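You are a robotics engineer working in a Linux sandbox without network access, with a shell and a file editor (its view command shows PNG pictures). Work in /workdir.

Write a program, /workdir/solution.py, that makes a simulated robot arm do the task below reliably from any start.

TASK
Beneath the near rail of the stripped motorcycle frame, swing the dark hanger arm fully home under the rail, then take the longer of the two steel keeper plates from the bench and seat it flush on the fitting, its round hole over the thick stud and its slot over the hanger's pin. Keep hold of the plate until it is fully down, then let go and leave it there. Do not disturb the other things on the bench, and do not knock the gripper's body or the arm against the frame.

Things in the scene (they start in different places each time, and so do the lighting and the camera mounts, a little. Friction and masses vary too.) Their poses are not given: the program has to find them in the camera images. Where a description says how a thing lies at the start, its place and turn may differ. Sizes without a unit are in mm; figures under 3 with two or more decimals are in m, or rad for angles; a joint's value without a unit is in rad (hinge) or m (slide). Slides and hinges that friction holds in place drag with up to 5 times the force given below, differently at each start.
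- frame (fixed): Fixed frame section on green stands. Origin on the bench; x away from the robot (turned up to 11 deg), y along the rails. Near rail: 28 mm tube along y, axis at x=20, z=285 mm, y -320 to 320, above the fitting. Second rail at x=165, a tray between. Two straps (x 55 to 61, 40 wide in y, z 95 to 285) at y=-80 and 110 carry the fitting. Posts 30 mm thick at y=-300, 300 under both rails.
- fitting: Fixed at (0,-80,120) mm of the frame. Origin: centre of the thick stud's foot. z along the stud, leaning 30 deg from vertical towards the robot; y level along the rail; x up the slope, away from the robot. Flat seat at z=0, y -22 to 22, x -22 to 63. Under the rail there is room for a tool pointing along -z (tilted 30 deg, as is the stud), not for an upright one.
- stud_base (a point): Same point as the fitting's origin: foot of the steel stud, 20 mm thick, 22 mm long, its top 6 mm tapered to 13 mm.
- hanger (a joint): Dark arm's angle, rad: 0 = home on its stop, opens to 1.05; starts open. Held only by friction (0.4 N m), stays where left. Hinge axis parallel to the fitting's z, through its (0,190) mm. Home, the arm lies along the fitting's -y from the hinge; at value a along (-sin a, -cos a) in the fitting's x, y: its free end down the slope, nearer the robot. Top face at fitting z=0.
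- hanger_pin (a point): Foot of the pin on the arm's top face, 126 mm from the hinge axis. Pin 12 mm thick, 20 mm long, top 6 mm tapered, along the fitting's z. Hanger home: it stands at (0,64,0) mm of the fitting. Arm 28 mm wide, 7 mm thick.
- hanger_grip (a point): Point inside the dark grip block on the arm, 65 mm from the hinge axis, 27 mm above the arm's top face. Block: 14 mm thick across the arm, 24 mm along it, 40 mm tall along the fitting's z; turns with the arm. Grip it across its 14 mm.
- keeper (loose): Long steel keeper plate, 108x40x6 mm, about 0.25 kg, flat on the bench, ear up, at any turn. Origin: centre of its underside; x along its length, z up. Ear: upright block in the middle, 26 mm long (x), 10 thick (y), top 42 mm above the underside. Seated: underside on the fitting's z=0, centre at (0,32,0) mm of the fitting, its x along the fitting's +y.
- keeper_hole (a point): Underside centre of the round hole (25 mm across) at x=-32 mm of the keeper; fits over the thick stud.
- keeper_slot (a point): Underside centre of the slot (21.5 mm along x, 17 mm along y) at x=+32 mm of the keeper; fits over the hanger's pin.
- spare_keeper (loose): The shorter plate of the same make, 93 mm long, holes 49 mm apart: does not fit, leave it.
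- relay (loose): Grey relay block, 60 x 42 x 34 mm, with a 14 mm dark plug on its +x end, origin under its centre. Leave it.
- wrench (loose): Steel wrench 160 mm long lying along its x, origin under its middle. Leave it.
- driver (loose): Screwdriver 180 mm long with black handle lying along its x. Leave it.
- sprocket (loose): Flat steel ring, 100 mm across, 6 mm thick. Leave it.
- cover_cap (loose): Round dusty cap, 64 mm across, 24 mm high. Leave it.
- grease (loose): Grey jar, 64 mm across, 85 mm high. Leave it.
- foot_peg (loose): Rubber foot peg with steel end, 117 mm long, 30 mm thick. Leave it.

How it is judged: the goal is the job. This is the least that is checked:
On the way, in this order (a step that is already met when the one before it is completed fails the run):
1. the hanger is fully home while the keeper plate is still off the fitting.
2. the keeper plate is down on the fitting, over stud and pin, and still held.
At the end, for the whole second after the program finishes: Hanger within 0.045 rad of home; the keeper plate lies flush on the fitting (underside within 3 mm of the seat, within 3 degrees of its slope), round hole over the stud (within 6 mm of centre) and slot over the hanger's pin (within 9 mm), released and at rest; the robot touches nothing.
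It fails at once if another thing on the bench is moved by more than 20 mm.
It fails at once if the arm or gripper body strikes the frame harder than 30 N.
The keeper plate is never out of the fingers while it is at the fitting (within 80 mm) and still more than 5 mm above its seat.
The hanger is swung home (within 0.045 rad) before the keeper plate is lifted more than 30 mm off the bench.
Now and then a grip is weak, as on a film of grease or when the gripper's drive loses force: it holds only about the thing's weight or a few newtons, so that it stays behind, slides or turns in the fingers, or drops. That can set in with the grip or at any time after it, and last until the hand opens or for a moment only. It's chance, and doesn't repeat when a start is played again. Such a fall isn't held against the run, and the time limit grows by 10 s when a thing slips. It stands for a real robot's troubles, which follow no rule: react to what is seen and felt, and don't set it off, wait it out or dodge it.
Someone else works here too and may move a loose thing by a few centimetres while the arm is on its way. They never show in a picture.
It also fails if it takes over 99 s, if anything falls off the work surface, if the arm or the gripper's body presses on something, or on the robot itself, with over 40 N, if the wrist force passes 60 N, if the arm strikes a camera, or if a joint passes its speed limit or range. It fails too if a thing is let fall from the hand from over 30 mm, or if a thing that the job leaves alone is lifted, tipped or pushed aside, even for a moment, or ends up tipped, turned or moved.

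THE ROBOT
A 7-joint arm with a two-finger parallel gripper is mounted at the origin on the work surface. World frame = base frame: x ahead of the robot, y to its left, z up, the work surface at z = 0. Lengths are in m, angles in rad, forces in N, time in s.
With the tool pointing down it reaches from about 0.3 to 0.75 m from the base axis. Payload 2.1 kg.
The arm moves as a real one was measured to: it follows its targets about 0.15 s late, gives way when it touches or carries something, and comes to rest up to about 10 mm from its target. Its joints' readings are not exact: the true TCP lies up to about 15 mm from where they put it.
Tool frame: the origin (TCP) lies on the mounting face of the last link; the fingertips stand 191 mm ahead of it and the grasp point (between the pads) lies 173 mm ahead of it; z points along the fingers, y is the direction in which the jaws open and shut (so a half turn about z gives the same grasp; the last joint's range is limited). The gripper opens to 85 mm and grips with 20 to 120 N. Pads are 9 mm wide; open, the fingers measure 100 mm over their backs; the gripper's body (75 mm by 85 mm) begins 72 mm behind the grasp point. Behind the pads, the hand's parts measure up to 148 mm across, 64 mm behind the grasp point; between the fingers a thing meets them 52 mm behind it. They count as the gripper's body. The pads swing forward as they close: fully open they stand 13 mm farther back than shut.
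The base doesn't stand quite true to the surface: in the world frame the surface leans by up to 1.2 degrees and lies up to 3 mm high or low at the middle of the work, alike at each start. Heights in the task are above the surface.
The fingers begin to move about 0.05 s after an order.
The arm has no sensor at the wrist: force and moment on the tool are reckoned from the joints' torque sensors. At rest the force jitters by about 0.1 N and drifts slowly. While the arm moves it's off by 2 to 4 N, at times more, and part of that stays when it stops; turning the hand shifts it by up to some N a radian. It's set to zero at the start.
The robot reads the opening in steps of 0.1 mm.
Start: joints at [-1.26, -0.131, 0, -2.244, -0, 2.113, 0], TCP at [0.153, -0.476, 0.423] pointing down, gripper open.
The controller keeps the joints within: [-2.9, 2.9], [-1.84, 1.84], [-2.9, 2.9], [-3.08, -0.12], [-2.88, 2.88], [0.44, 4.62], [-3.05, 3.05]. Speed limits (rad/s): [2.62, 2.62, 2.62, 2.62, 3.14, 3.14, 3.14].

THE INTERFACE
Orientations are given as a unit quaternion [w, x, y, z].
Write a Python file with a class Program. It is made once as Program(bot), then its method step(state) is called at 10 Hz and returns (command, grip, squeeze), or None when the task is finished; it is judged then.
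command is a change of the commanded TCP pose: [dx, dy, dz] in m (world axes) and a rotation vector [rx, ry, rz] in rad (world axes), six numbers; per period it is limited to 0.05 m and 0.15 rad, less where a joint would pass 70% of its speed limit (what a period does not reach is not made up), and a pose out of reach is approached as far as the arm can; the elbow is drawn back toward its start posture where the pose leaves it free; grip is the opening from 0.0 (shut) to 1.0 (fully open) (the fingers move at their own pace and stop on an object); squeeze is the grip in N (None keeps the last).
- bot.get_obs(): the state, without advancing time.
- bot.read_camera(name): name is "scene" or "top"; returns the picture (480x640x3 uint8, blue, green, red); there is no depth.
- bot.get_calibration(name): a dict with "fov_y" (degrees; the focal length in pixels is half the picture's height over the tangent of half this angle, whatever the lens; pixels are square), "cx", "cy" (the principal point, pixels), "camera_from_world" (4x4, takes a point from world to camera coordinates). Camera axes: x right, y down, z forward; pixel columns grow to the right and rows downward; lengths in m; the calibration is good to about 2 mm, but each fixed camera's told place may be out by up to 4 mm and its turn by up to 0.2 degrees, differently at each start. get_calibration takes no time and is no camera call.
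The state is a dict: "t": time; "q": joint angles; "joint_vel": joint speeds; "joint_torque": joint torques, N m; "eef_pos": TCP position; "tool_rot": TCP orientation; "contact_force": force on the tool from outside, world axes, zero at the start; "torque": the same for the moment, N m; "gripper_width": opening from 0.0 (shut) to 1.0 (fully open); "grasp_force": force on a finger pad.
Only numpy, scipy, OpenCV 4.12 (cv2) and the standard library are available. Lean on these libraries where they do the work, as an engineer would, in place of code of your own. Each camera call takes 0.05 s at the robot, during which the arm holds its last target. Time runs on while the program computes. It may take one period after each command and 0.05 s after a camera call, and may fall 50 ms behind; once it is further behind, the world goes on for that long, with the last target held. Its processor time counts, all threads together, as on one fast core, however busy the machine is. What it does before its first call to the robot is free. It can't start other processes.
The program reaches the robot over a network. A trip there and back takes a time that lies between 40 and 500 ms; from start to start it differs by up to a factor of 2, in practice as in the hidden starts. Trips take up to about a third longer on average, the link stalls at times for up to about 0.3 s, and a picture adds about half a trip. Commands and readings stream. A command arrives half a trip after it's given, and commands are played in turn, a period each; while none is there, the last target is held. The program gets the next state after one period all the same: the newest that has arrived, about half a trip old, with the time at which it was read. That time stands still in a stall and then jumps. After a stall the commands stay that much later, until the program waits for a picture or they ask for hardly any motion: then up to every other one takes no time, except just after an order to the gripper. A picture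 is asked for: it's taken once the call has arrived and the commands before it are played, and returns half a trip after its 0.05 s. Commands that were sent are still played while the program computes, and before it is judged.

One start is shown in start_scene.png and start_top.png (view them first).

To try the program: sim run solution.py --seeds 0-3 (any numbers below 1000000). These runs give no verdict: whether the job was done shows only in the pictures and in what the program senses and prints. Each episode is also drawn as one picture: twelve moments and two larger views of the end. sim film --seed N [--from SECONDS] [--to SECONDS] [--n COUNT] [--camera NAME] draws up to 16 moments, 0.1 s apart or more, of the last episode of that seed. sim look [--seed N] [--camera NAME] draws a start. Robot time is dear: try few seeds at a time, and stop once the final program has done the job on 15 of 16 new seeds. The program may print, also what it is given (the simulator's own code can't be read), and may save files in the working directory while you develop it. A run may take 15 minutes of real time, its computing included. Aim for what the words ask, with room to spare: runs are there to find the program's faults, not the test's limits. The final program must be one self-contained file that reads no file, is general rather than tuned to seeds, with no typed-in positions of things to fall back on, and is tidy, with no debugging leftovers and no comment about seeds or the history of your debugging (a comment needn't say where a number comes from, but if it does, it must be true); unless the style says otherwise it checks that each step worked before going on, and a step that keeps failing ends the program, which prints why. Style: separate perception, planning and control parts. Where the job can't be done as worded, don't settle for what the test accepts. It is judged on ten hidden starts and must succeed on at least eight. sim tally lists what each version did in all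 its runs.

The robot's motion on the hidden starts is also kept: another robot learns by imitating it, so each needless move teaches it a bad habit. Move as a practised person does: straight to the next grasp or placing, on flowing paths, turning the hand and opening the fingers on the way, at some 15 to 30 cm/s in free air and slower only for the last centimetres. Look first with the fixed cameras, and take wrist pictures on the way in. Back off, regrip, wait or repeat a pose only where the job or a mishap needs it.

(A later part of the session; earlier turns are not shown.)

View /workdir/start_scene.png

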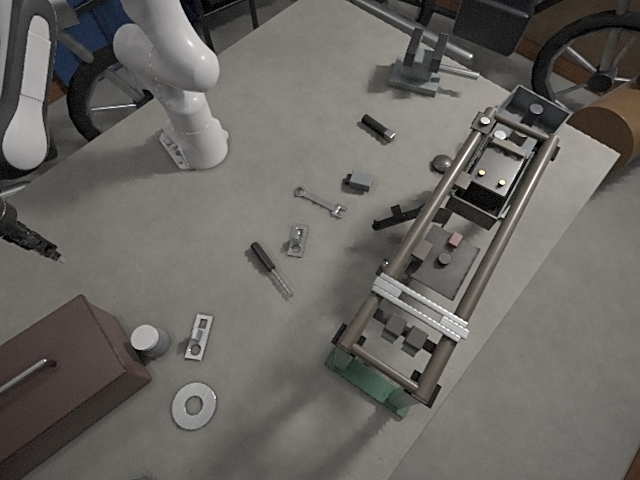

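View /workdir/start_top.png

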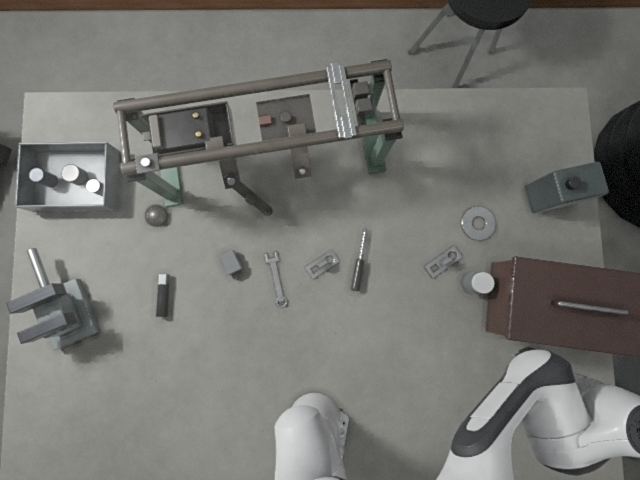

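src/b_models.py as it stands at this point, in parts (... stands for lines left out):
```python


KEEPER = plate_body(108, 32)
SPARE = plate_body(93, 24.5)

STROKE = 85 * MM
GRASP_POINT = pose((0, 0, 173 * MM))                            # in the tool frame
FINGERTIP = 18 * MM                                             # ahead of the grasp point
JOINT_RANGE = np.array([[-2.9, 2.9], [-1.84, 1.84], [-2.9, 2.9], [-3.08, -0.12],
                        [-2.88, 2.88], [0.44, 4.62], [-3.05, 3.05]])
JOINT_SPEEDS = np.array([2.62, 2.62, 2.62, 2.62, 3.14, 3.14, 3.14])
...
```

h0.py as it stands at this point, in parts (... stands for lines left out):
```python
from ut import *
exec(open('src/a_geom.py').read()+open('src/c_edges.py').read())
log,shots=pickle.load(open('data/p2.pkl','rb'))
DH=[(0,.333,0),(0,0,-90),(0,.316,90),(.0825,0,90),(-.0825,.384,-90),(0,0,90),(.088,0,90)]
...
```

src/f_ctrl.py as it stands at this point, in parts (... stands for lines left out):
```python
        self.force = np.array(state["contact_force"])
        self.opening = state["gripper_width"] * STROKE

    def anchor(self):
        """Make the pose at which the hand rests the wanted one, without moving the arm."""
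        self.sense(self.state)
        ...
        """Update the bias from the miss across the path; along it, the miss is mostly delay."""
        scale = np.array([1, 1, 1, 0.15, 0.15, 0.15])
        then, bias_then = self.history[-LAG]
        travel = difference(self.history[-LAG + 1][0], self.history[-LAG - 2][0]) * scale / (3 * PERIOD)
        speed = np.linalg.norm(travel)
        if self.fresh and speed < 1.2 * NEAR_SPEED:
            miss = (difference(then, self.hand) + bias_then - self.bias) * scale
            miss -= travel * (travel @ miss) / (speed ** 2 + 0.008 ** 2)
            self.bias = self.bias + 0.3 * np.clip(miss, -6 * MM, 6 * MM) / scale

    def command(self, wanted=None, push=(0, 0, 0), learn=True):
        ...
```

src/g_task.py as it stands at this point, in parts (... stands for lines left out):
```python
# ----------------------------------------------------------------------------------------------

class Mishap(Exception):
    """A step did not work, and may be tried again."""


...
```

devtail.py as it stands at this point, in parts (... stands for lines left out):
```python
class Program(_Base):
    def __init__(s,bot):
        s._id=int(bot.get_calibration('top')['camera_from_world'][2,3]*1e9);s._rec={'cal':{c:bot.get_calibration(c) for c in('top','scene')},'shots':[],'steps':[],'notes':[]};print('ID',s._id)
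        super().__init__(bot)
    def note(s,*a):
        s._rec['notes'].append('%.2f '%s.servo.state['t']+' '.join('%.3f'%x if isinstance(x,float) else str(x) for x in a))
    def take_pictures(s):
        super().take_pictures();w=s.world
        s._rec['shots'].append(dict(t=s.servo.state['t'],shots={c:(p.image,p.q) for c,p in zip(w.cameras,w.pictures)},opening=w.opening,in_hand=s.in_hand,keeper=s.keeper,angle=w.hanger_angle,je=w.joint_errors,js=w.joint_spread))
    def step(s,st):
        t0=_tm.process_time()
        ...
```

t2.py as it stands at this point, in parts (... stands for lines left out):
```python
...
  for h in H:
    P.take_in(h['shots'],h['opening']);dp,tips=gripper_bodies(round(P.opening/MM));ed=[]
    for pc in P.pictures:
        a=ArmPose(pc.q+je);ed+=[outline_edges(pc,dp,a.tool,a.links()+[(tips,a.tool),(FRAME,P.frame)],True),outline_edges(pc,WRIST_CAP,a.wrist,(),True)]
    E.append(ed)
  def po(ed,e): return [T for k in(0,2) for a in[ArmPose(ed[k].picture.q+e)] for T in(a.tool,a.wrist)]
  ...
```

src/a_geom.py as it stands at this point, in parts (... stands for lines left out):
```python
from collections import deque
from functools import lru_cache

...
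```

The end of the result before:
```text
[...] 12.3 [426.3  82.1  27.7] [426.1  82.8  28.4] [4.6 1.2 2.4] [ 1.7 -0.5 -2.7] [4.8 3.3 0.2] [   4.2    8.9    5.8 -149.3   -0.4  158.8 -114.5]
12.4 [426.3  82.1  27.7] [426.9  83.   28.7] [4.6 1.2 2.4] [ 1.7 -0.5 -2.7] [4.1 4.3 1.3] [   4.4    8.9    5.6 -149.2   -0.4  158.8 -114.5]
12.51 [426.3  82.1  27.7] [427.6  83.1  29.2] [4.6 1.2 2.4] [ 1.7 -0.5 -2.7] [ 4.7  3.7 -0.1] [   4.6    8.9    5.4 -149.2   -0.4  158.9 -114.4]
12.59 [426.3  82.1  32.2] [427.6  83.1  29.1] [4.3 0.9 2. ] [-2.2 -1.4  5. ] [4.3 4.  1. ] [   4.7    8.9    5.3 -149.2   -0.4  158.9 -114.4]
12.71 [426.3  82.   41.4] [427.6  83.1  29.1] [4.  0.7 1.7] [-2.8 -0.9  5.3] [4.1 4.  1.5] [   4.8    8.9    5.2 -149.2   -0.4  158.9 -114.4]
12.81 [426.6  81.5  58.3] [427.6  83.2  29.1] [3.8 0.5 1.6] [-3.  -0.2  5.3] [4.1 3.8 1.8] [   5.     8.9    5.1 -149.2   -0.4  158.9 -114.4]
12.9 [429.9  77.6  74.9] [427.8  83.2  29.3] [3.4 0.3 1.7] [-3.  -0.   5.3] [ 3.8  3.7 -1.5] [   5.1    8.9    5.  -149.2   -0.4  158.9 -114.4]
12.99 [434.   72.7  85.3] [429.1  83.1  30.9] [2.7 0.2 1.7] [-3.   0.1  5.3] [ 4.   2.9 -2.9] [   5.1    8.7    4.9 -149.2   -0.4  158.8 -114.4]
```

```bash
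cd /workdir; cat > t4.py <<'E'
from rp import *
import os
if not os.path.exists('data/plates.pkl'):
  D=[]
  for i in [*range(12),*range(100,140)]:
    if i in(101,133,136,131,115,113,116,118,138):continue
    d=L(i);P=Perception({c:d[c+'_cal'] for c in('top','scene')});P.take_in({c:(d[c][0],d['obs']['q']) for c in('top','scene')},.036);P.find_frame();P.hanger_angle=P.find_hanger();occ=P.fixed_bodies()
    for x,y,yaw in P._plate_candidates((.25,.72),(-.48,.48),occ,4):
        f=[(*P._fit_plate(b,np.array([x,y,yaw+fl]),occ),hx) for b,hx in((KEEPER,32),(SPARE,24.5)) for fl in(0,np.pi)];k=int(np.argmax([a[0] for a in f]))
        if f[k][0]>.49: D.append((i,P.cameras,{c:d[c][0] for c in P.cameras},P.frame,P.hanger_angle,f[k][1],f[k^1][1],f[k][2]))
  pickle.dump(D,open('data/plates.pkl','wb'))
D=pickle.load(open('data/plates.pkl','rb'));print(len(D))
def ev(pc,T,hx,occ,z,mode):
    eye=apply(inverse(T),pc.camera.eye);ear=[box((-13,13),(-5,5),(6,42))];tot=0
    for sg in(-1,1):
        v=[];n=[]
        for m in(ring((sg*hx,0,z),12.5,2,24),rectangle((sg*hx-10.75,sg*hx+10.75),(-8.5,8.5),z)):
            b=Body(ear,[m]);pts,ac=b.lines(eye,.003 if len(m)==4 else .004);e=Edges(pc,T,pts,ac,occ+[(b,T)]*(mode&1))
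            if len(e)==0:v.append(0);n.append(0);continue
            u,nn=e.place(T);f=(cv2.remap(pc.field,u[None].astype(np.float32),None,cv2.INTER_LINEAR)[0]*doubled(nn)).sum(1)
            w=np.where(np.abs(e.across[:,0])>.9,.3 if mode&2 else 1,1);v.append((f*w).sum()/w.sum());n.append(len(e)/25)
        tot+=-sg*(v[0]-v[1])*min(n)
    return tot
for blur,fl in((.01,4),(.5,3),(.7,3),(.5,6),(.7,1.5)):
  pcs=[]
  for i,cams,ims,fr,an,T,T2,hx in D:
    o=[Picture(cams[c],ims[c],None) for c in cams]
    for p in o:p.field=edge_field(cv2.GaussianBlur(cv2.cvtColor(p.image,6).astype(np.float32),(0,0),blur),fl)
    pcs.append(o)
  for z,mode in((4,0),(4,1),(4,3),(6,3),(5,3),(3,3)):
    R=[]
    for (i,cams,ims,fr,an,T,T2,hx),o in zip(D,pcs):
        if hx<30:continue
        occ=[(FRAME,fr),(HANGER,hanger_pose(fr,an))];R.append([(ev(p,T,hx,occ,z,mode)-ev(p,T2,hx,occ,z,mode))/2 for p in o])
    R=np.array(R);S=R.sum(1);print(blur,fl,z,mode,'top',(R[:,0].mean()/R[:,0].std()).round(2),R[:,0].min().round(2),'scene',(R[:,1].mean()/R[:,1].std()).round(2),R[:,1].min().round(2),'sum',S.mean().round(2),np.sort(S)[:3].round(2))
E
OMP_NUM_THREADS=1 python3 t4.py
```

```text
78
0.01 4 4 0 top 3.81 0.13 scene 2.46 -0.02 sum 0.82 [0.34 0.42 0.5 ]
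0.01 4 4 1 top 3.83 0.16 scene 2.48 -0.02 sum 0.82 [0.33 0.42 0.6 ]
0.01 4 4 3 top 3.91 0.14 scene 2.56 -0.02 sum 1.0 [0.36 0.59 0.65]
0.01 4 6 3 top 3.81 0.13 scene 2.24 -0.07 sum 0.98 [0.26 0.58 0.64]
0.01 4 5 3 top 3.86 0.14 scene 2.39 -0.02 sum 1.0 [0.31 0.58 0.64]
0.01 4 3 3 top 3.92 0.15 scene 2.64 -0.04 sum 1.01 [0.41 0.58 0.62]
0.5 3 4 0 top 3.63 0.13 scene 2.41 -0.04 sum 0.77 [0.33 0.35 0.5 ]
0.5 3 4 1 top 3.66 0.11 scene 2.42 -0.04 sum 0.77 [0.32 0.35 0.5 ]
0.5 3 4 3 top 3.79 0.17 scene 2.53 -0.04 sum 0.95 [0.36 0.58 0.62]
0.5 3 6 3 top 3.72 0.17 scene 2.27 -0.04 sum 0.94 [0.28 0.58 0.6 ]
0.5 3 5 3 top 3.74 0.16 scene 2.39 -0.04 sum 0.95 [0.31 0.58 0.6 ]
0.5 3 3 3 top 3.79 0.16 scene 2.58 -0.07 sum 0.96 [0.42 0.55 0.61]
0.7 3 4 0 top 3.15 0.02 scene 2.27 -0.05 sum 0.69 [0.23 0.35 0.37]
0.7 3 4 1 top 3.15 -0.01 scene 2.29 -0.05 sum 0.69 [0.23 0.36 0.38]
0.7 3 4 3 top 3.42 0.02 scene 2.38 -0.06 sum 0.87 [0.41 0.47 0.51]
0.7 3 6 3 top 3.41 0.03 scene 2.24 -0.05 sum 0.86 [0.35 0.47 0.47]
0.7 3 5 3 top 3.4 0.02 scene 2.3 -0.06 sum 0.86 [0.37 0.47 0.49]
0.7 3 3 3 top 3.41 0.01 scene 2.4 -0.1 sum 0.87 [0.42 0.46 0.54]
0.5 6 4 0 top 3.64 0.13 scene 2.39 -0.04 sum 0.77 [0.33 0.34 0.49]
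0.5 6 4 1 top 3.66 0.1 scene 2.4 -0.04 sum 0.77 [0.33 0.34 0.49]
0.5 6 4 3 top 3.85 0.16 scene 2.5 -0.03 sum 0.95 [0.38 0.56 0.64]
0.5 6 6 3 top 3.78 0.17 scene 2.26 -0.04 sum 0.94 [0.3  0.56 0.6 ]
0.5 6 5 3 top 3.81 0.16 scene 2.37 -0.04 sum 0.94 [0.33 0.56 0.62]
0.5 6 3 3 top 3.84 0.16 scene 2.54 -0.07 sum 0.95 [0.43 0.52 0.63]
0.7 1.5 4 0 top 3.12 0.01 scene 2.28 -0.05 sum 0.69 [0.24 0.35 0.38]
0.7 1.5 4 1 top 3.13 -0.01 scene 2.31 -0.05 sum 0.69 [0.24 0.36 0.39]
0.7 1.5 4 3 top 3.37 0.01 scene 2.39 -0.06 sum 0.87 [0.41 0.48 0.52]
0.7 1.5 6 3 top 3.35 0.02 scene 2.24 -0.05 sum 0.86 [0.35 0.48 0.48]
0.7 1.5 5 3 top 3.34 0.01 scene 2.31 -0.06 sum 0.87 [0.37 0.48 0.5 ]
0.7 1.5 3 3 top 3.36 0.0 scene 2.42 -0.1 sum 0.87 [0.44 0.46 0.55]
```

```bash
cd /workdir; python3 - <<'E'
def sub(s,a,b):
    assert a in s,a
    return s.replace(a,b)
s=open('src/b_models.py').read()
s=sub(s,'''SPARE = plate_body(93, 24.5)
''','''SPARE = plate_body(93, 24.5)
END_SHAPES = [[Body(KEEPER.solids[1:], [line]) for line in (        # either opening, at either end
    ring((x, 0, 3), 12.5, 2, 24), rectangle((x - 10.75, x + 10.75), (-8.5, 8.5), 3))] for x in (-32, 32)]
EAR = pose((0, 0, 28 * MM))                                     # where the pads hold the keeper
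HALF_TURN = planar(0, 0, np.pi)
''')
open('src/b_models.py','w').write(s)

s=open('src/c_edges.py').read()
s=sub(s,'''        self.grey = cv2.GaussianBlur(cv2.cvtColor(image, cv2.COLOR_BGR2GRAY).astype(np.float32), (0, 0), 0.7)
''','''        sharp = cv2.cvtColor(image, cv2.COLOR_BGR2GRAY).astype(np.float32)
        self.grey = cv2.GaussianBlur(sharp, (0, 0), 0.7)
''')
s=sub(s,"edge_field(self.grey)","edge_field(cv2.GaussianBlur(sharp, (0, 0), 0.55))")
s=sub(s,"occluders=(), dark=False, contrast=6.0):","occluders=(), backdrops=(), dark=False, contrast=6.0):\n        \"\"\"Points behind occluders, or behind or before backdrops, are left out. dark: darker inside.\"\"\"")
s=sub(s,'''        for body, placed in occluders:
            to_body = inverse(placed)
            eye = apply(to_body, picture.camera.eye)
            for side in (-3 * MM, 3 * MM):
                seen &= ~body.hides(apply(to_body @ T, points + side * across), eye)
''','''        for bodies, behind_too in ((occluders, False), (backdrops, True)):
            for body, placed in bodies:
                to_body = inverse(placed)
                eye = apply(to_body, picture.camera.eye)
                for side in (-3 * MM, 3 * MM):
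                    seen &= ~body.hides(apply(to_body @ T, points + side * across), eye, behind_too)
''')
s=sub(s,'''    def support(''','''    def alignment(self, T):
        """How well the picture's edges run along the model's at each point: -1 to 1."""
        if not len(self):
            return np.zeros(0)
        pixels, normals = self.place(T)
        field = cv2.remap(self.picture.field, pixels[None].astype(np.float32), None, cv2.INTER_LINEAR)[0]
        return np.sum(field * doubled(normals), axis=1)

    def support(''')
open('src/c_edges.py','w').write(s)

s=open('src/d_percep.py').read()
a=s.index("def outline_edges");b=s.index("class Perception")
s=s[:a]+'''def outline_edges(picture, body, T, occluders=(), backdrops=(), dark=False, spacing=4 * MM):
    eye = apply(inverse(T), picture.camera.eye)
    return Edges(picture, T, *body.outline(eye, spacing, dark), occluders, backdrops, dark, 10.0 if dark else 6.0)


def plate_edges(picture, body, T, occluders):
    eye = apply(inverse(T), picture.camera.eye)
    return Edges(picture, T, *body.lines(eye, 3 * MM), occluders, contrast=4.0)


def agreement(edges, poses):
    """Mean alignment, marked down where few points show."""
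    scores = np.concatenate([e.alignment(T) for e, T in zip(edges, poses)])
    return scores.sum() / (len(scores) + 10)


def hole_evidence(pictures, poses, occluders):
    """Positive if the keeper's -x end looks rounder than its +x end: about 0.5 for each clear view."""
    evidence = 0.0
    for picture, T in zip(pictures, poses):
        for sign, shapes in zip((1, -1), END_SHAPES):
            hole, slot = edges = [plate_edges(picture, shape, T, occluders) for shape in shapes]
            if len(hole) and len(slot):
                round_fit, square_fit = (np.average(e.alignment(T), weights=1.2 - e.across[:, 0] ** 2) for e in edges)
                evidence += sign * (round_fit - square_fit) * min(len(hole), len(slot)) / 25
    return evidence


'''+s[b:]
s=sub(s,"occluders, True, 3 * MM)","occluders, (), True, 3 * MM)")
s=sub(s,"dark_parts, arm.tool, occluders, True)","dark_parts, arm.tool, occluders, self.fixed_bodies()[1:], True)")
s=sub(s,"WRIST_CAP, arm.wrist, (), True)","WRIST_CAP, arm.wrist, dark=True)")
s=sub(s,"self.joint_errors, spread, (6, 3, 1.5))","self.joint_errors, spread, (6, 3, 2, 1.5))")
s=sub(s,"        self.pictures, self.opening = [], None","        self.keeper, self.hole_belief = None, 0.0\n        self.pictures, self.opening = [], None")
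s=sub(s,"frame, hanger and the errors","frame, hanger and keeper, and of the errors")
a=s.index("    def find_keeper")
s=s[:a]+'''    def find_keeper(self, near=None, within=0.07):
        """Look for the long plate lying ear up on the bench, near a place or anywhere in reach."""
        occluders = self.fixed_bodies() + self._robot_bodies()
        if near is None:
            candidates = self._plate_candidates((0.25, 0.72), (-0.48, 0.48), occluders, 5)
        else:
            candidates = self._plate_candidates(*(near[:2, None] + (-within, within)), occluders, 2)
        best_score, best = 0.42, None
        for x, y, yaw in candidates:
            starts = [np.array([x, y, yaw + flip]) for flip in (0, np.pi)]
            score, T = max((self._fit_plate(KEEPER, s, occluders) for s in starts), key=lambda f: f[0])
            expected = self.keeper is not None and np.linalg.norm(T[:3, 3] - self.keeper[:3, 3]) < 0.06
            if score > best_score and all(self._fit_plate(SPARE, s, occluders)[0] < score + 0.05 * expected
                                          for s in starts):
                best_score, best = score, T
        if best is None:
            return False
        belief = hole_evidence(self.pictures, [best] * 2, occluders)
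        if self.keeper is not None:
            belief += self.hole_belief * (best[:3, 0] @ self.keeper[:3, 0]) ** 3
        if belief < 0:
            flipped = inverse(self.bench) @ best @ HALF_TURN
            best = self._fit_plate(KEEPER, np.r_[flipped[:2, 3], np.arctan2(flipped[1, 0], flipped[0, 0])], occluders)[1]
        self.keeper, self.hole_belief = best, min(abs(belief), 1.0)
        return True

    def _fit_loose_keeper(self, carriers, expected, guess, occluders):
        """Fit the keeper's pose relative to a carrier's pose in each picture, starting off expected by guess."""
        def relative(p):
            return expected @ EAR @ pose(p[:3], p[3:]) @ inverse(EAR)

        def poses_of(p):
            return [carrier @ relative(p) for carrier in carriers]

        edges = [plate_edges(p, KEEPER, T, occluders) for p, T in zip(self.pictures, poses_of(guess))]
        nearby = [guess + (x, 0, z, 0, 0, 0) for x in np.arange(-8, 9, 2) * MM for z in (-3 * MM, 0, 3 * MM)]
        start = max(nearby, key=lambda p: agreement(edges, poses_of(p)))
        spread = [6 * MM, 1 * MM, 2 * MM, 1 * DEG, 2 * DEG, 1.5 * DEG]
        best, _ = fit(edges, poses_of, start, guess, spread, (2, 1.5, 1.2))
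        return agreement(edges, poses_of(best)), relative(best)

    def find_held_keeper(self, expected):
        """The keeper's pose in the hand, where it may have slid or turned between the pads; or None."""
        hands = [self.arm(picture.q).hand for picture in self.pictures]
        occluders = self.fixed_bodies() + self._robot_bodies()
        score, found = self._fit_loose_keeper(hands, expected, np.zeros(6), occluders)
        NOTE('held', score)
        if score < 0.5:
            for drop in np.array([0, 8, 16]) * MM:
                for turn in np.array([0, -10, 10, -20, 20, -32, 32]) * DEG:
                    other = self._fit_loose_keeper(hands, expected, np.array([0, 0, -drop, 0, turn, 0]), occluders)
                    if other[0] > score + 0.02:
                        score, found = other
        evidence = hole_evidence(self.pictures, [hand @ found for hand in hands], occluders)
        NOTE('held', score, evidence, self.hole_belief, difference(inverse(expected) @ found, np.eye(4)) * ([1e3] * 3 + [1 / DEG] * 3))
        if score < 0.36:
            return None
        belief = self.hole_belief + evidence
        self.hole_belief = min(abs(belief), 1.0)
        return found if belief > 0 else found @ HALF_TURN

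    def keeper_is_seated(self):
        occluders = self.fixed_bodies() + self._robot_bodies()
        score, found = self._fit_loose_keeper([self.frame] * 2, SEATED, np.zeros(6), occluders)
        NOTE('seated', score, difference(inverse(SEATED) @ found, np.eye(4)) * ([1e3] * 3 + [1 / DEG] * 3))
        return score > 0.33 and np.linalg.norm(found[:3, 3] - SEATED[:3, 3]) < 6 * MM
'''
open('src/d_percep.py','w').write(s)

s=open('src/e_plan.py').read()
s=sub(s,"HALF_TURNS = (np.eye(4), planar(0, 0, np.pi))","HALF_TURNS = (np.eye(4), HALF_TURN)\nUP = np.array([0, 0, 1.0])")
s=sub(s,'''def to_coordinates(''','''def shifted(T, shift):
    return pose(shift) @ T


def lifted(T):
    """A hand pose just high enough to carry the keeper over its neighbours."""
    return shifted(T, 0.035 * unit(UP - T[:3, 2]))


def to_coordinates(''')
s=sub(s,'''        for arm in arms:
            points +=''','''        for arm in arms:
            points +=''')
s=sub(s,"            if load is not None:\n","            if load is not None and np.linalg.norm(arm.hand[:3, 3] - start[:3, 3]) > 0.04:\n")
a=s.index("    def transfer(");b=s.index("    def hanger_grasp")
s=s[:a]+'''    def transfer(self, q, start, goal, leave=0.0, arrive=0.0, load=None):
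        """A flowing path that first backs straight off by leave, or lifts its load, and ends with a straight arrive.

        It swings out from the frame no more than its clearance needs.
        """
        outward = -self.world.frame[:3, 0]
        left, entry = backed_off(start, leave) if load is None else lifted(start), backed_off(goal, arrive)
        leaves = leave > 0 or load is not None
        span = np.linalg.norm(entry[:3, 3] - left[:3, 3])
        best = None
        for detour in (0.0, 0.04, 0.09, 0.16):
            handles = []
            for T, straight in ((left, leaves), (entry, arrive > 0)):
                handle = backed_off(T, min(0.35 * span, 0.04) * straight)
                height = apply(inverse(self.world.bench), handle[:3, 3])[2]
                lift = max(0.0, min(0.13, 0.03 + 0.7 * span) - height)
                handles.append(shifted(handle, outward * detour + UP * lift))
            legs = ([([left], 2 * NEAR_SPEED)] * leaves + [(handles + [entry], FREE_SPEED)]
                    + [([goal], NEAR_SPEED)] * (arrive > 0))
            path = self.path(q, start, legs, load)
            if path and (best is None or path.clearance > best.clearance + 2 * MM):
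                best = path
            elif best:
                break
            if best and best.clearance > CLEARANCE:
                break
        return best

'''+s[b:]
s=sub(s,"load=None, ignore_near=None):","load=None):")
s=sub(s,'''        load is the keeper's pose in the hand, if it is carried. Points within reach of the fingers of
        the place ignore_near are not checked for clearance. Returns None if the joints can't follow.
''','''        load is the keeper's pose in the hand, if it is carried. Returns None if the joints can't follow.
''')
s=sub(s,'''        points = np.concatenate(points)
        if ignore_near is not None:
            points = points[np.linalg.norm(points - ignore_near, axis=1) > 0.07]
        return Path(self._timed(np.array(coordinates), joints, np.array(limits)), joints[-1], self._clearance(points))
''','''        clearance = self._clearance(np.concatenate(points))
        return Path(self._timed(np.array(coordinates), joints, np.array(limits)), joints[-1], clearance)
''')
s=sub(s,'''        for arm in arms:
            points += [apply(arm.hand, HAND_POINTS), apply(arm.wrist, WRIST_POINTS), apply(arm.forearm, FOREARM_POINTS)]
''','''        for arm in arms:
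            near_end = min(np.linalg.norm(arm.hand[:3, 3] - end[:3]) for end in (first, last)) < 0.035
            points += [apply(arm.hand, BODY_POINTS if near_end else HAND_POINTS),
                       apply(arm.wrist, WRIST_POINTS), apply(arm.forearm, FOREARM_POINTS)]
''')
s=sub(s,"WRIST_POINTS = ","BODY_POINTS = HAND_POINTS[HAND_POINTS[:, 2] < -30 * MM]       # the hand without its fingertips\nWRIST_POINTS = ")
a=s.index("    def _clearance");b=s.index("    def path(")
s=s[:a]+'''    def _clearance(self, points):
        points = apply(inverse(self.world.frame), points)
        points = points[(points[:, 0] > -0.16) & (points[:, 2] < 0.36)]
        in_hanger = apply(inverse(hanger_pose(np.eye(4), self.world.hanger_angle)), points)
        return min(FRAME.distance(points[points[:, 0] > -0.07]).min(initial=0.04),
                   HANGER.distance(in_hanger).min(initial=0.04))

'''+s[b:]
s=sub(s,'''    def keeper_grasps(''','''    def hanger_approach(self, q, start, leave):
        """The path to a viewpoint above the grip block, and the half turn of the hand that can finish the swing."""
        options = []
        for half_turn in HALF_TURNS:
            arc = [self.hanger_grasp(angle, half_turn) for angle in np.linspace(self.world.hanger_angle, 0, 4)]
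            above = backed_off(arc[0], 0.06)
            approach = self.transfer(q, start, above, leave)
            swing = approach and self.path(approach.q, above, [([T], NEAR_SPEED) for T in arc])
            if swing:
                options.append((len(approach.poses) + 5 * abs(swing.q[6]), approach, half_turn))
        return min(options, key=lambda option: option[0])[1:] if options else (None, None)

    def keeper_grasps(''')
s=sub(s,"[apply(backed_off(T, d), HAND_POINTS) for d in (0, 0.025, 0.05)]))","[apply(at, HAND_POINTS) for at in (T, lifted(T), backed_off(T, 0.04))]))")
s=sub(s,"self.showing_pose(in_hand), leave=0.025, load=in_hand)","self.showing_pose(in_hand), load=in_hand)")
s=sub(s,"keeper, leave=0.0, ignore_near=None):","keeper, leave):")
s=sub(s,", 0.04, ignore_near=ignore_near)",", 0.035)")
s=sub(s,"displaced(backed_off(grasp, 0.07), np.r_[out * outward + side * sideways, 0, 0, 0])","shifted(backed_off(grasp, 0.07), out * outward + side * sideways)")
s=sub(s,"            if out and self._clearance(apply(T, HAND_POINTS)) < CLEARANCE:","            strays = side * T[1, 3] > 0 and abs(T[1, 3]) > 0.33\n            if strays or out and self._clearance(apply(T, HAND_POINTS)) < CLEARANCE:")
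a=s.index("    def seating(");b=s.index("def pinched")
s=s[:a]+'''    def standing_back(self, start, place):
        """A hand pose from which the arm hides little of the bench around a place."""
        side = place[1] - np.copysign(0.2, place[1])
        return from_coordinates(np.r_[self.world.frame[0, 3] - 0.22, side, 0.2, 0, 0, to_coordinates(start, 0)[5]])

    def over_seat(self, in_hand, height, offset=(0, 0)):
        return self.world.frame @ SEATED @ pose((*offset, height)) @ inverse(in_hand)

    def lining_up(self, q, start, in_hand):
        """From the showing pose onto the stud's axis, and down it to just above the stud."""
        bend = [self.over_seat(in_hand, height * MM) for height in (52, 42)]
        return self.path(q, start, [(bend, NEAR_SPEED), ([self.over_seat(in_hand, 26 * MM)], SEATING_SPEED)])


'''+s[b:]
s=sub(s,"    pivot = pose((0, 0, 28 * MM))\n    centred = T @ pivot","    centred = T @ EAR").replace("inverse(pivot)","inverse(EAR)")
s=sub(s,"pose((0, 22 * MM, 58 * MM))","pose((0, 20 * MM, 56 * MM))")
open('src/e_plan.py','w').write(s)

s=open('src/f_ctrl.py').read()
s=sub(s,"LAG = 3 ","LAG = 4 ")
a=s.index("    def anchor");b=s.index("    def _give")
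s=s[:a]+'''    def rebase(self, hand_before):
        """Carry the wanted pose along with a new estimate of where the hand is, without moving the arm."""
        self.sense(self.state)
        self.wanted = displaced(self.wanted, difference(self.hand, hand_before))
        miss = difference(self.wanted, self.hand)
        if np.linalg.norm(miss[:3]) > 10 * MM or np.linalg.norm(miss[3:]) > 3 * DEG:
            self.wanted, self.bias = self.hand, self.bias + miss
        self.history.extend([(self.wanted, self.bias)] * self.history.maxlen)

'''+s[b:]
s=sub(s,"travel = difference(self.history[-LAG + 1][0], self.history[-LAG - 2][0]) * scale / (3 * PERIOD)","travel = difference(self.history[-LAG + 1][0], self.history[-LAG - 1][0]) * scale / (2 * PERIOD)")
s=sub(s,"self.bias + 0.3 *","self.bias + 0.25 *")
open('src/f_ctrl.py','w').write(s)
E
cat > src/g_task.py <<'E'


# ----------------------------------------------------------------------------------------------
# The job: each step is a generator of commands that checks its own outcome
# ----------------------------------------------------------------------------------------------

TRIES = 4
TIME_ALLOWED = 92.0
BUMP = 18.0                         # N; more than this on a free path is a collision
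HOME = 0.04
DOWN = 6 * MM                       # reckoned height of the keeper below which it is past stud and pin


class Mishap(Exception):
    """A step did not work, and may be tried again."""


def require(condition, otherwise):
    if not condition:
        raise Mishap(otherwise)


class Program:
    def __init__(self, bot):
        self.bot = bot
        self.world = Perception({name: bot.get_calibration(name) for name in ("top", "scene")})
        state = bot.get_obs()
        self.servo = Servo(self.world, state)
        self.planner = Planner(self.world, np.array(state["q"]))
        self.in_hand = None         # the keeper's pose in the hand while it is held
        self.last_place = None      # where to look for the keeper while it is not
        self.leave = 0.0            # how far the fingers must back straight off before the next move
        self.surveyed = self.hanger_home = self.finished = False
        self.orders = self.job()

    def step(self, state):
        self.servo.sense(state)
        if state["t"] > TIME_ALLOWED:
            print("Stopped: out of time.")
            return None
        return next(self.orders, None)

    def next_step(self):
        if not self.surveyed:
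            return self.survey
        if not self.hanger_home:
            return self.close_hanger
        return self.pick_keeper if self.in_hand is None else self.seat_keeper

    def job(self):
        failures = Counter()
        while not self.finished:
            step = self.next_step()
            try:
                yield from step()
            except Mishap as mishap:
                NOTE('MISHAP', mishap)
                failures[step] += 1
                if failures[step] == TRIES:
                    print(f"Stopped: {step.__name__} failed {TRIES} times, last because {mishap}.")
                    return
                print(f"Trying again: {mishap}.")
        print("Done: the hanger is home and the keeper is seated.")

    # Motions that the steps share

    def weight(self):
        return UP * (0.0 if self.in_hand is None else KEEPER_WEIGHT)

    def hold(self, periods, learn=True):
        for _ in range(periods):
            yield self.servo.command(push=self.weight(), learn=learn)

    def check_grip(self):
        if self.in_hand is not None and self.servo.opening < 0.4 * EAR_THICKNESS:
            self.last_place, self.in_hand = (self.servo.hand @ self.in_hand)[:3, 3], None
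            self.servo.grip, self.leave = OPENING, 0.02
            raise Mishap("the keeper slipped out of the fingers")

    def follow(self, path, settle=False):
        """Run a path; with settle, also wait until the hand has reached its end."""
        require(path, "no path within the joints' ranges was found")
        NOTE('path', len(path.poses), float(path.clearance), path.q)
        servo, unloaded = self.servo, self.servo.force
        self.leave = 0.0
        for k, T in enumerate(path.poses + path.poses[-1:] * (10 * settle)):
            if k >= len(path.poses) and np.linalg.norm(servo.hand[:3, 3] - T[:3, 3]) < 4 * MM:
                break
            yield servo.command(T, self.weight())
            self.check_grip()
            if np.linalg.norm(servo.force - unloaded) > BUMP and k > LAG:
                yield servo.command(servo.hand, self.weight(), learn=False)
                self.leave = 0.03
                raise Mishap("the hand ran into something")
        NOTE('end', k - len(path.poses), (inverse(servo.wanted) @ servo.hand)[:3, 3] * 1e3, servo.q)

    def move(self, goal, arrive=0.0):
        path = self.planner.transfer(self.servo.q, self.servo.wanted, goal, self.leave, arrive)
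        yield from self.follow(path, settle=arrive > 0)

    def take_pictures(self):
        shots = {}
        for name in self.world.cameras:
            image = self.bot.read_camera(name)
            self.servo.sense(self.bot.get_obs())
            shots[name] = image, self.servo.state["q"]
        self.world.take_in(shots, self.servo.opening)

    def look(self):
        """Take pictures once the hand has slowed, and correct its pose from them."""
        yield from self.hold(2)
        self.take_pictures()
        before = self.servo.hand
        ok = self.world.find_hand()
        self.servo.rebase(before)
        NOTE('hand', ok, difference(self.servo.hand, before)[:3] * 1e3, self.world.joint_errors / DEG, difference(self.servo.wanted, self.servo.hand) * 1e3)

    def shut_on(self, thickness, name):
        servo = self.servo
        servo.grip, self.leave = 0.0, 0.04
        for _ in range(12):
            yield from self.hold(1, learn=False)
            if servo.state["grasp_force"] > 0.5 * SQUEEZE and servo.opening < thickness + 2 * MM:
                break
        NOTE('shut', _, servo.opening * 1e3, servo.state['grasp_force'], (inverse(servo.wanted) @ servo.hand)[:3, 3] * 1e3)
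        if abs(servo.opening - thickness) > 4.5 * MM:
            yield from self.let_go()
            raise Mishap(f"the fingers did not close on {name}")

    def let_go(self):
        self.servo.grip, self.in_hand, self.leave = OPENING, None, 0.04
        for _ in range(12):
            yield from self.hold(1, learn=False)
            if self.servo.opening > 18 * MM:
                break

    # The steps

    def survey(self):
        world = self.world
        self.take_pictures()
        require(world.find_frame(), "the frame was not found")
        world.hanger_angle = world.find_hanger()
        require(world.hanger_angle is not None, "the hanger was not found")
        if world.find_keeper():
            self.last_place = world.keeper[:3, 3]
        self.surveyed = True
        NOTE('start', world.frame[:3, 3], world.hanger_angle, self.last_place, world.hole_belief)
        yield from ()

    def close_hanger(self):
        world, servo, planner = self.world, self.servo, self.planner
        approach, half_turn = planner.hanger_approach(servo.q, servo.wanted, self.leave)
        yield from self.follow(approach)
        yield from self.look()
        grasp = planner.hanger_grasp(world.hanger_angle, half_turn)
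        yield from self.move(grasp, arrive=0.03)
        yield from self.shut_on(BLOCK_THICKNESS, "the hanger's grip block")
        stopped_at = yield from self.swing(half_turn, servo.hand[:3, 3] - grasp[:3, 3])
        yield from self.let_go()
        self.hanger_home = stopped_at < 0.15
        world.hanger_angle = 0.0 if self.hanger_home else stopped_at
        require(self.hanger_home, "the hanger stuck before it was home")

    def swing(self, half_turn, offset):
        """Push the gripped hanger along its arc until it stands still under a rising force; gives its angle.

        offset is how far the hand, centred by the block, is reckoned to be from the planned grasp.
        """
        servo, frame, radius = self.servo, self.world.frame, -HANGER_GRIP[1]
        to_hinge = inverse(frame @ HINGE)
        goal, recent = self.world.hanger_angle, deque(maxlen=3)

        def on_arc(angle):
            return shifted(self.planner.hanger_grasp(angle, half_turn), offset)

        while True:
            x, y, z = apply(to_hinge, servo.hand[:3, 3] - offset)
            angle = np.arctan2(-x, -y)
            speed = np.interp(angle, (0.2, 0.5), (0.035, 0.065))
            goal -= servo.fresh * speed * PERIOD / radius
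            ahead = max(goal, angle - LAG * PERIOD * speed / radius, min(angle, 0.0))
            homeward = hanger_pose(frame, ahead)[:3, 0]
            push = (ahead - goal) * radius * servo.stiffness_along(homeward)
            resistance = -servo.force @ hanger_pose(frame, angle)[:3, 0]
            NOTE('swing', angle, np.hypot(x, y), z, ahead, push, resistance, servo.force @ servo.hand[:3, :3], difference(servo.hand, on_arc(angle))[3:] / DEG, servo.opening, servo.state['grasp_force'])
            if servo.fresh:
                recent.append((angle, resistance))
            stands = recent[0][0] - angle < 0.015 and resistance - recent[0][1] > 2.5
            if stands and angle < 0.15 or np.linalg.norm(servo.force) > 46 or push > 50:
                break
            yield servo.command(on_arc(ahead), push * homeward, learn=False)
        for share in (0.6, 0.25):
            yield servo.command(on_arc(angle), share * push * homeward, learn=False)
        return angle

    def sight_keeper(self):
        """Go to a viewpoint close to the keeper and find it there; true if it lies on the fitting."""
        world, servo, planner = self.world, self.servo, self.planner
        if world.keeper is not None and np.linalg.norm(world.keeper[:3, 3] - self.last_place) < 0.05:
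            grasp, reach = planner.pick(servo.q, servo.wanted, world.keeper, self.leave)
            require(reach, "no grasp on the keeper clears the frame")
            NOTE('grasp', inverse(world.keeper) @ grasp[:, 2])
            yield from self.move(planner.viewpoint(reach.q, grasp, world.keeper))
            yield from self.look()
            if world.find_keeper(self.last_place):
                return False
        place = servo.hand[:3, 3] if self.last_place is None else self.last_place
        yield from self.move(planner.standing_back(servo.wanted, place))
        yield from self.look()
        world.keeper = None
        if world.keeper_is_seated():
            return True
        self.last_place = None
        require(world.find_keeper(), "the keeper was not found lying ear up on the bench")
        self.last_place = world.keeper[:3, 3]
        return (yield from self.sight_keeper())

    def pick_keeper(self):
        world, servo, planner = self.world, self.servo, self.planner
        on_fitting = yield from self.sight_keeper()
        angle = world.find_hanger()
        NOTE('hanger', angle, 'keeper', None if on_fitting else (world.keeper[:3, 3] - self.last_place) * 1e3, world.hole_belief)
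        if angle is not None and angle > HOME and not on_fitting:
            world.hanger_angle, self.hanger_home = angle, False
            raise Mishap("the hanger is seen not to be home")
        keeper = world.frame @ SEATED if on_fitting else world.keeper
        self.last_place = keeper[:3, 3]
        _, reach = planner.pick(servo.q, servo.wanted, keeper, self.leave)
        require(reach, "no grasp on the keeper clears the frame")
        yield from self.follow(reach, settle=True)
        yield from self.shut_on(EAR_THICKNESS, "the keeper's ear")
        self.in_hand = pinched(keeper, servo.hand)
        if on_fitting:
            yield from self.press_home(0.0)
            yield from self.release()

    def seat_keeper(self):
        world, servo, planner = self.world, self.servo, self.planner
        yield from self.follow(planner.carry(servo.q, servo.wanted, self.in_hand))
        yield from self.look()
        self.check_grip()
        seen = world.find_held_keeper(self.in_hand)
        if seen is None:
            yield from self.put_back()
            raise Mishap("the keeper had shifted too far in the fingers")
        turned_round = seen[:3, 0] @ self.in_hand[:3, 0] < 0
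        self.in_hand = seen
        require(not turned_round, "the keeper is held the wrong way round")
        yield from self.follow(planner.lining_up(servo.q, servo.wanted, self.in_hand))
        for _ in range(10):
            NOTE('funnel', self.keeper_on_seat() * 1e3)
            if np.linalg.norm(self.keeper_on_seat()[:2]) < 2.5 * MM:
                break
            yield from self.hold(1)
        yield from self.press_home(26 * MM)
        yield from self.release()

    def keeper_on_seat(self):
        """Where the held keeper is reckoned to be, from its seated place."""
        return (inverse(self.world.frame @ SEATED) @ self.servo.hand @ self.in_hand)[:3, 3]

    def press_home(self, height):
        """Lower the keeper from a height until it bears on the seat, circling if it lands on stud or pin."""
        servo = self.servo
        axis, unloaded = (self.world.frame @ SEATED)[:3, 2], servo.force
        recent, circling = deque(maxlen=3), 0
        for _ in range(70):
            self.check_grip()
            reached, pressure = self.keeper_on_seat()[2], (servo.force - unloaded) @ axis
            NOTE('seat', self.keeper_on_seat() * 1e3, height * 1e3, pressure, circling, servo.opening * 1e3, servo.state['grasp_force'])
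            if servo.fresh:
                recent.append(reached)
            bears = len(recent) == 3 and recent[0] - reached < 1.2 * MM and pressure > 3
            if bears and reached < DOWN:
                return
            if reached > 2 * DOWN and (bears or circling):
                circling += 1
                height = reached - 8 * MM
            else:
                height = max(height - SEATING_SPEED * PERIOD, min(reached, 2 * DOWN) - 16 * MM, -16 * MM)
            if circling > 36:
                break
            offset = min(circling, 24) * 0.4 * MM * np.array([np.cos(0.45 * circling), np.sin(0.45 * circling)])
            yield servo.command(self.planner.over_seat(self.in_hand, height, offset * (reached > 2 * DOWN)),
                                self.weight(), learn=reached > STUD_LENGTH + 2 * MM and not circling)
        raise Mishap("the keeper would not go down over stud and pin")

    def release(self):
        servo = self.servo
        yield servo.command(backed_off(servo.hand, -2 * MM), self.weight(), learn=False)
        yield from self.let_go()
        yield from self.move(shifted(backed_off(servo.wanted, 0.065), -0.025 * self.world.frame[:3, 0]))
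        self.take_pictures()
        self.world.keeper, self.last_place = None, (self.world.frame @ SEATED)[:3, 3]
        require(self.world.keeper_is_seated(), "the keeper is not seen on its seat")
        self.finished = True

    def put_back(self):
        """Set the keeper down where it was taken from, to be gripped afresh."""
        servo = self.servo
        goal = self.world.keeper @ inverse(self.in_hand)
        yield from self.follow(self.planner.transfer(servo.q, servo.wanted, backed_off(goal, 0.035), load=self.in_hand))
        unloaded = servo.force
        for distance in np.arange(0.035, -0.02, -SEATING_SPEED * PERIOD):
            if servo.force[2] - unloaded[2] > 6:
                break
            yield servo.command(backed_off(goal, distance), self.weight(), learn=False)
        yield servo.command(servo.hand, learn=False)
        yield from self.let_go()
E
sed -i 's/^from collections import deque/from collections import Counter, deque/' src/a_geom.py
python3 - <<'E'
s=open('devtail.py').read()
s=s.replace("        super().__init__(bot)","        global NOTE;NOTE=s.note\n        super().__init__(bot)").replace("keeper=s.keeper","keeper=w.keeper")
open('devtail.py','w').write(s)
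s=open('rp.py').read()
s=s.replace("def load","NOTE=print\ndef load").replace("(FRAME,P.frame)],True)","(FRAME,P.frame)],(),True)");open('rp.py','w').write(s)
s=open('t2.py').read()
s=s.replace("(FRAME,P.frame)],True)","(FRAME,P.frame)],(),True)").replace("a.wrist,(),True","a.wrist,dark=True");open('t2.py','w').write(s)
s=open('tplan.py').read()
s=s.replace("k=P.find_keeper();","P.find_keeper();k=P.keeper;").replace(",.04,st[:3,3])",",.04)")
a=s.index("    for h in HALF");b=s.index("t1=time");s=s[:a]+"    p,h=pl.hanger_approach(q0,ArmPose(q0).hand,0);o=[[len(p.poses)]];"+s[b:]
a=s.index("log,shots");b=s.index("for i,(P,k)");s=s[:a]+s[b:]
open('tplan.py','w').write(s)
E
rm data/worlds.pkl; OMP_NUM_THREADS=1 python3 tplan.py | cut -c1-200; python3 - <<'E'
from rp import *
r,P=load(4);print(P.find_keeper(),P.hole_belief,P.keeper[:2]);goto(r,P,2);print(P.find_keeper(P.keeper[:3,3]),P.hole_belief,P.keeper[:2]);h=goto(r,P,3);P.find_held_keeper(h['in_hand']);goto(r,P,5);print(P.keeper_is_seated())
E
```

```text
0 [27] 0.04 [-2.2 -0.1  2.2 -2.6 -0.1  3.2 -1.2] k [-0.08  0.18] lean [-0. -0.] 36 0.009 view [-0.01  0.05  0.1 ] 44 0.024 [-0.4 -0.2  0.3 -2.7  0.3  3.1  1.4] cpu 0.04 0.12
1 [29] 0.04 [-0.2  0.2  0.3 -2.4 -0.   3.1 -1.6] k [-0.13  0.34] lean [ 0. -0.] 24 0.009 view [ 0.   -0.    0.07] 25 0.02 [ 0.2  0.  -0.2 -2.4  0.6  3.  -2.3] cpu 0.05 0.14
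2 [32] 0.04 [-0.2  0.3  0.2 -2.2 -0.8  2.9 -0.6] k [-0.15 -0.3 ] lean [ 0. -0.] 29 0.009 view [-0.   -0.    0.07] 26 0.023 [-0.2  0.   0.2 -2.5 -0.4  3.  -1.1] cpu 0.05 0.1
3 [29] 0.04 [-0.   0.1  0.1 -2.5 -0.7  3.1 -0.8] k [-0.2  -0.37] lean [ 0. -0.] 28 0.009 view [ 0.   -0.    0.07] 20 0.027 [-0.1 -0.2  0.2 -2.7  0.3  3.1 -1.9] cpu 0.04 0.11
4 [29] 0.04 [-0.6  0.2  0.5 -2.3 -1.   3.  -0.6] k [-0.21  0.08] lean [ 0. -0.] 20 0.009 view [ 0.   -0.    0.07] 15 0.017 [-0.2 -0.1  0.1 -2.6 -0.   3.1 -1.5] cpu 0.04 0.07
5 [35] 0.04 [ 0.1  0.3  0.2 -2.2 -0.9  2.9 -0.4] k [-0.09 -0.17] lean [-0. -0.] 41 0.009 view [-0.04  0.09  0.1 ] 38 0.019 [ 0.1  0.   0.  -2.5 -0.6  3.  -0.7] cpu 0.05 0.12
6 [31] 0.04 [-2.1 -0.2  2.3 -2.5 -0.1  3.1 -1.2] k [-0.14 -0.16] lean [ 0. -0.] 31 0.009 view [-0.   -0.    0.07] 13 0.027 [-0.2 -0.1  0.3 -2.7  0.   3.1 -1.5] cpu 0.05 0.1
7 [23] 0.04 [ 0.  -0.1  0.  -2.7  1.1  3.1  0.4] k [-0.01  0.18] lean [28. 18.] 25 0.009 view [-0.02  0.03  0.06] 39 0.016 [ 0.9 -0.8 -1.5 -2.5 -0.1  2.5 -2.3] cpu 0.04 0.5
8 [30] 0.04 [-1.6 -0.1  1.8 -2.6 -0.3  3.2 -1.1] k [-0.07 -0.14] lean [ 0. -0.] 53 0.009 view [-0.06  0.08  0.1 ] 38 0.015 [ 0.3 -0.2 -0.2 -2.8 -0.2  3.1 -1.4] cpu 0.05 0.12
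9 [33] 0.039 [-0.3  0.2  0.5 -2.3 -1.   2.8 -0.3] k [-0.06 -0.34] lean [ 15. -19.] 27 0.009 view [-0.06 -0.01  0.09] 18 0.018 [-0.  -0.1  0.2 -2.6  0.9  3.  -2.2] cpu 0.05 0.14
10 [23] 0.04 [-0.1 -0.   0.1 -2.6  0.9  3.2  0.7] k [-0.17  0.42] lean [-0. -0.] 26 0.009 view [ 0.   -0.    0.07] 24 0.02 [ 0.2 -0.2 -0.6 -2.8  0.3  3.   0.9] cpu 0.04 0.15
11 [29] 0.04 [-0.2  0.3  0.2 -2.3 -0.7  3.  -0.8] k [-0.14  0.24] lean [-0. -0.] 21 0.009 view [ 0.   -0.    0.07] 18 0.014 [ 0.   0.  -0.2 -2.5 -0.   3.  -1.5] cpu 0.08 0.07
100 [31] 0.039 [-1.9 -0.2  2.1 -2.5 -0.3  3.1 -0.8] k [-0.12 -0.07] lean [-0. -0.] 24 0.009 view [-0.03  0.1   0.1 ] 12 0.025 [-0.4 -0.2  0.4 -2.7 -0.4  3.1 -1. ] cpu 0.06 0.1
101 none
102 [36] 0.04 [-0.   0.3  0.3 -2.2 -0.9  2.9 -0.4] k [-0.18 -0.37] lean [-0. -0.] 26 0.009 view [-0.04  0.    0.1 ] 24 0.027 [-0.2  0.   0.3 -2.5 -0.6  3.   2.3] cpu 0.05 0.13
103 [24] 0.04 [-0.2  0.   0.1 -2.5  1.   3.   0.4] k [-0.1   0.48] lean [ 0. -0.] 27 0.009 view [-0.04 -0.01  0.1 ] 26 0.02 [ 0.6 -0.2 -0.9 -2.6  0.5  2.9  0.7] cpu 0.04 0.14
104 [31] 0.04 [-0.3  0.2  0.3 -2.3 -0.9  3.  -0.6] k [-0.27 -0.29] lean [ 0. -0.] 25 0.009 view [ 0.   -0.    0.07] 19 0.027 [-0.3 -0.   0.2 -2.6 -0.2  3.1 -1.3] cpu 0.05 0.1
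105 [34] 0.04 [-0.2  0.2  0.5 -2.3 -1.1  2.9 -0.3] k [-0.16  0.16] lean [ 0. -0.] 19 0.009 view [-0.   -0.    0.07] 16 0.013 [ 0.2 -0.1 -0.  -2.6 -0.7  3.  -0.7] cpu 0.05 0.11
106 [29] 0.04 [-0.4  0.2  0.4 -2.3 -0.5  3.1 -1.2] k [-0.21 -0.24] lean [ 0. -0.] 30 0.009 view [-0.04 -0.    0.1 ] 26 0.027 [-0.4  0.1  0.3 -2.4  0.4  3.  -2.1] cpu 0.05 0.09
107 [31] 0.04 [-0.3  0.1  0.5 -2.4 -0.9  3.1 -0.6] k [-0.21 -0.39] lean [-0. -0.] 30 0.009 view [ 0.   -0.    0.07] 28 0.027 [-0.3 -0.1  0.4 -2.7  0.4  3.1  1.3] cpu 0.05 0.13
108 none
109 [31] 0.04 [-0.3  0.3  0.2 -2.2 -0.7  3.  -0.9] k [-0.15 -0.33] lean [ 0. -0.] 25 0.009 view [-0.04  0.    0.1 ] 18 0.026 [-0.4  0.1  0.2 -2.5  0.   3.  -1.6] cpu 0.09 0.12
110 [31] 0.04 [-0.1  0.3  0.2 -2.2 -0.5  3.  -1.1] k [-0.17 -0.19] lean [ 0. -0.] 20 0.009 view [-0.04 -0.    0.1 ] 27 0.026 [ 0.   0.1 -0.  -2.4  0.2  3.   1.3] cpu 0.05 0.12
111 [25] 0.04 [-0.2  0.1  0.1 -2.5 -0.1  3.2 -1.5] k [-0.2  -0.19] lean [-0. -0.] 21 0.009 view [ 0.   -0.    0.07] 15 0.027 [-0.2 -0.1  0.  -2.6  0.6  3.  -2.2] cpu 0.04 0.07
112 [33] 0.039 [-0.1  0.2  0.3 -2.2 -1.   2.8 -0.3] k [-0.12 -0.1 ] lean [-0. -0.] 19 0.009 view [-0.03  0.1   0.1 ] 35 0.023 [-0.3 -0.1  0.4 -2.5 -0.7  3.   2.5] cpu 0.04 0.13
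113 [29] 0.04 [-0.2  0.2  0.2 -2.4 -0.7  3.1 -0.9] k [-0.07  0.13] lean [-15.  -0.] 22 0.009 view [-0.04  0.05  0.09] 21 0.02 [-0.1 -0.1 -0.  -2.5 -1.   2.9  2.5] cpu 0.05 0.2
114 [25] 0.04 [-0.2  0.1  0.3 -2.6  0.8  3.1  0.8] k [-0.13  0.17] lean [ 0. -0.] 20 0.009 view [-0.04 -0.    0.1 ] 17 0.014 [ 0.  -0.1 -0.2 -2.6  0.7  3.   0.6] cpu 0.04 0.1
115 none
116 [28] 0.04 [-0.4  0.2  0.4 -2.4 -0.1  3.1  1.5] k [-0.18  0.21] lean [-0. -0.] 19 0.009 view [ 0.   -0.    0.07] 35 0.022 [ 0.1  0.1 -0.2 -2.4  0.7  2.9 -2.4] cpu 0.04 0.13
117 [23] 0.04 [-0.3  0.1  0.3 -2.6  0.8  3.1  0.8] k [-0.12  0.16] lean [-0. -0.] 17 0.009 view [-0.04  0.    0.1 ] 32 0.017 [ 0.5 -0.2 -0.9 -2.7  0.2  3.  -2.2] cpu 0.04 0.13
118 [31] 0.04 [-0.5  0.2  0.5 -2.3 -1.   2.9 -0.5] k [-0.02 -0.42] lean [15. -0.] 28 0.009 view [-0.02  0.    0.07] 22 0.019 [-0.2 -0.1  0.2 -2.5  1.   2.9 -2.5] cpu 0.05 0.59
119 [36] 0.039 [-0.   0.3  0.3 -2.2 -1.   2.8 -0.3] k [-0.05 -0.51] lean [ 0. -0.] 30 0.008 view [-0.04  0.01  0.1 ] 24 0.027 [-0.2  0.   0.3 -2.5 -0.7  2.9 -0.6] cpu 0.06 0.25
120 [28] 0.04 [-0.2  0.1  0.2 -2.5 -0.1  3.1 -1.5] k [-0.21  0.28] lean [-0. -0.] 21 0.009 view [-0.   -0.    0.07] 33 0.015 [-0.  -0.1 -0.1 -2.6  0.6  3.   0.9] cpu 0.05 0.09
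121 [27] 0.04 [-0.2  0.2  0.2 -2.5 -0.2  3.1 -1.4] k [-0.12  0.19] lean [-0. -0.] 17 0.009 view [ 0.   -0.    0.07] 26 0.019 [-0.  -0.  -0.1 -2.6  0.5  3.   0.9] cpu 0.05 0.16
122 [31] 0.04 [-0.2  0.3  0.2 -2.2 -0.7  3.  -0.8] k [-0.16  0.02] lean [ 0. -0.] 19 0.009 view [-0.   -0.    0.07] 15 0.02 [-0.1  0.1  0.  -2.4 -0.   3.  -1.5] cpu 0.09 0.07
123 [29] 0.04 [-0.4  0.2  0.4 -2.4 -1.   3.  -0.6] k [-0.23  0.32] lean [-0. -0.] 24 0.009 view [-0.   -0.    0.07] 21 0.017 [ 0.1 -0.1 -0.2 -2.7 -0.2  3.1 -1.4] cpu 0.04 0.08
124 [27] 0.04 [-0.4  0.2  0.4 -2.4 -0.   3.1  1.5] k [-0.18 -0.09] lean [-0. -0.] 19 0.009 view [-0.04 -0.    0.1 ] 23 0.027 [-0.3  0.   0.2 -2.5  0.6  3.  -2.4] cpu 0.04 0.14
125 none
126 [29] 0.04 [-0.3  0.3  0.4 -2.3 -0.1  3.1  1.5] k [-0.17  0.28] lean [ 0. -0.] 22 0.009 view [-0.   -0.    0.07] 24 0.013 [-0.3  0.1  0.2 -2.3  0.5  2.9 -2.3] cpu 0.04 0.15
127 [24] 0.04 [-0.1  0.   0.1 -2.6  1.   3.1  0.5] k [-0.11  0.21] lean [ 0. -0.] 19 0.009 view [-0.04 -0.01  0.1 ] 29 0.014 [ 0.7 -0.3 -1.  -2.7  0.2  3.  -2.2] cpu 0.04 0.17
128 [31] 0.04 [-0.1  0.3  0.1 -2.2 -0.6  3.  -0.9] k [-0.17  0.02] lean [-0. -0.] 20 0.009 view [ 0.   -0.    0.07] 17 0.019 [-0.1  0.1  0.  -2.4 -0.   3.  -1.5] cpu 0.05 0.17
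129 none
130 [26] 0.04 [-0.5  0.3  0.3 -2.3 -0.1  3.1 -1.6] k [-0.34 -0.2 ] lean [ 0. -0.] 24 0.009 view [-0.04  0.    0.1 ] 18 0.027 [-0.5  0.1  0.2 -2.3  0.5  2.9 -2.2] cpu 0.04 0.1
131 none
132 [32] 0.04 [-0.3  0.2  0.3 -2.3 -0.9  3.  -0.6] k [-0.15 -0.  ] lean [ 0. -0.] 17 0.009 view [-0.   -0.    0.07] 29 0.02 [-0.1 -0.   0.  -2.5 -0.3  3.1  1.9] cpu 0.05 0.11
134 [28] 0.04 [-0.2  0.2  0.2 -2.4 -0.1  3.1 -1.5] k [-0.2  -0.34] lean [ 0. -0.] 25 0.009 view [-0.04 -0.    0.1 ] 26 0.027 [-0.2 -0.   0.1 -2.5  0.6  3.   0.9] cpu 0.04 0.12
135 [31] 0.04 [-0.1  0.3  0.1 -2.1 -0.7  2.9 -0.7] k [-0.12 -0.21] lean [-0. -0.] 21 0.009 view [-0.08  0.01  0.1 ] 22 0.023 [ 0.1  0.1 -0.2 -2.4 -0.2  3.   1.9] cpu 0.08 0.12
136 none
137 [30] 0.04 [-0.2  0.2  0.2 -2.3 -0.4  3.1 -1.2] k [-0.18  0.08] lean [-0. -0.] 21 0.009 view [ 0.   -0.    0.07] 19 0.015 [-0.1  0.   0.  -2.5  0.4  3.  -2. ] cpu 0.04 0.13
138 [27] 0.04 [-0.5  0.2  0.5 -2.4  0.3  3.1  1. ] k [-0.12  0.28] lean [-0. -0.] 22 0.009 view [ 0.   -0.    0.07] 19 0.021 [-0.1  0.1 -0.1 -2.4  0.7  2.9  0.5] cpu 0.04 0.14
139 [32] 0.04 [-1.6 -0.2  1.9 -2.5 -0.3  3.1 -0.8] k [-0.04 -0.51] lean [ 0. -0.] 41 0.009 view [-0.   -0.    0.07] 30 0.019 [-0.2 -0.2  0.5 -2.8 -0.1  3.1 -1.2] cpu 0.05 0.29
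True 0.8946252831788948 [[-0.5609 -0.8279  0.0015  0.4285]
 [ 0.8279 -0.5608 -0.0088  0.0834]]
True 1.0 [[-0.6462 -0.7631  0.0015  0.4254]
 [ 0.7631 -0.6462 -0.0088  0.0815]]
held 0.5303199682500686
held 0.5303199682500686 -0.45265365273254315 1.0 [ 4.9145  0.0223 -0.6999  0.2081 -1.7646 -1.3165]
seated 0.2618819665590559 [ 3.0255 -0.2967 -0.5879  0.0019 -1.2985  1.8204]
False
```

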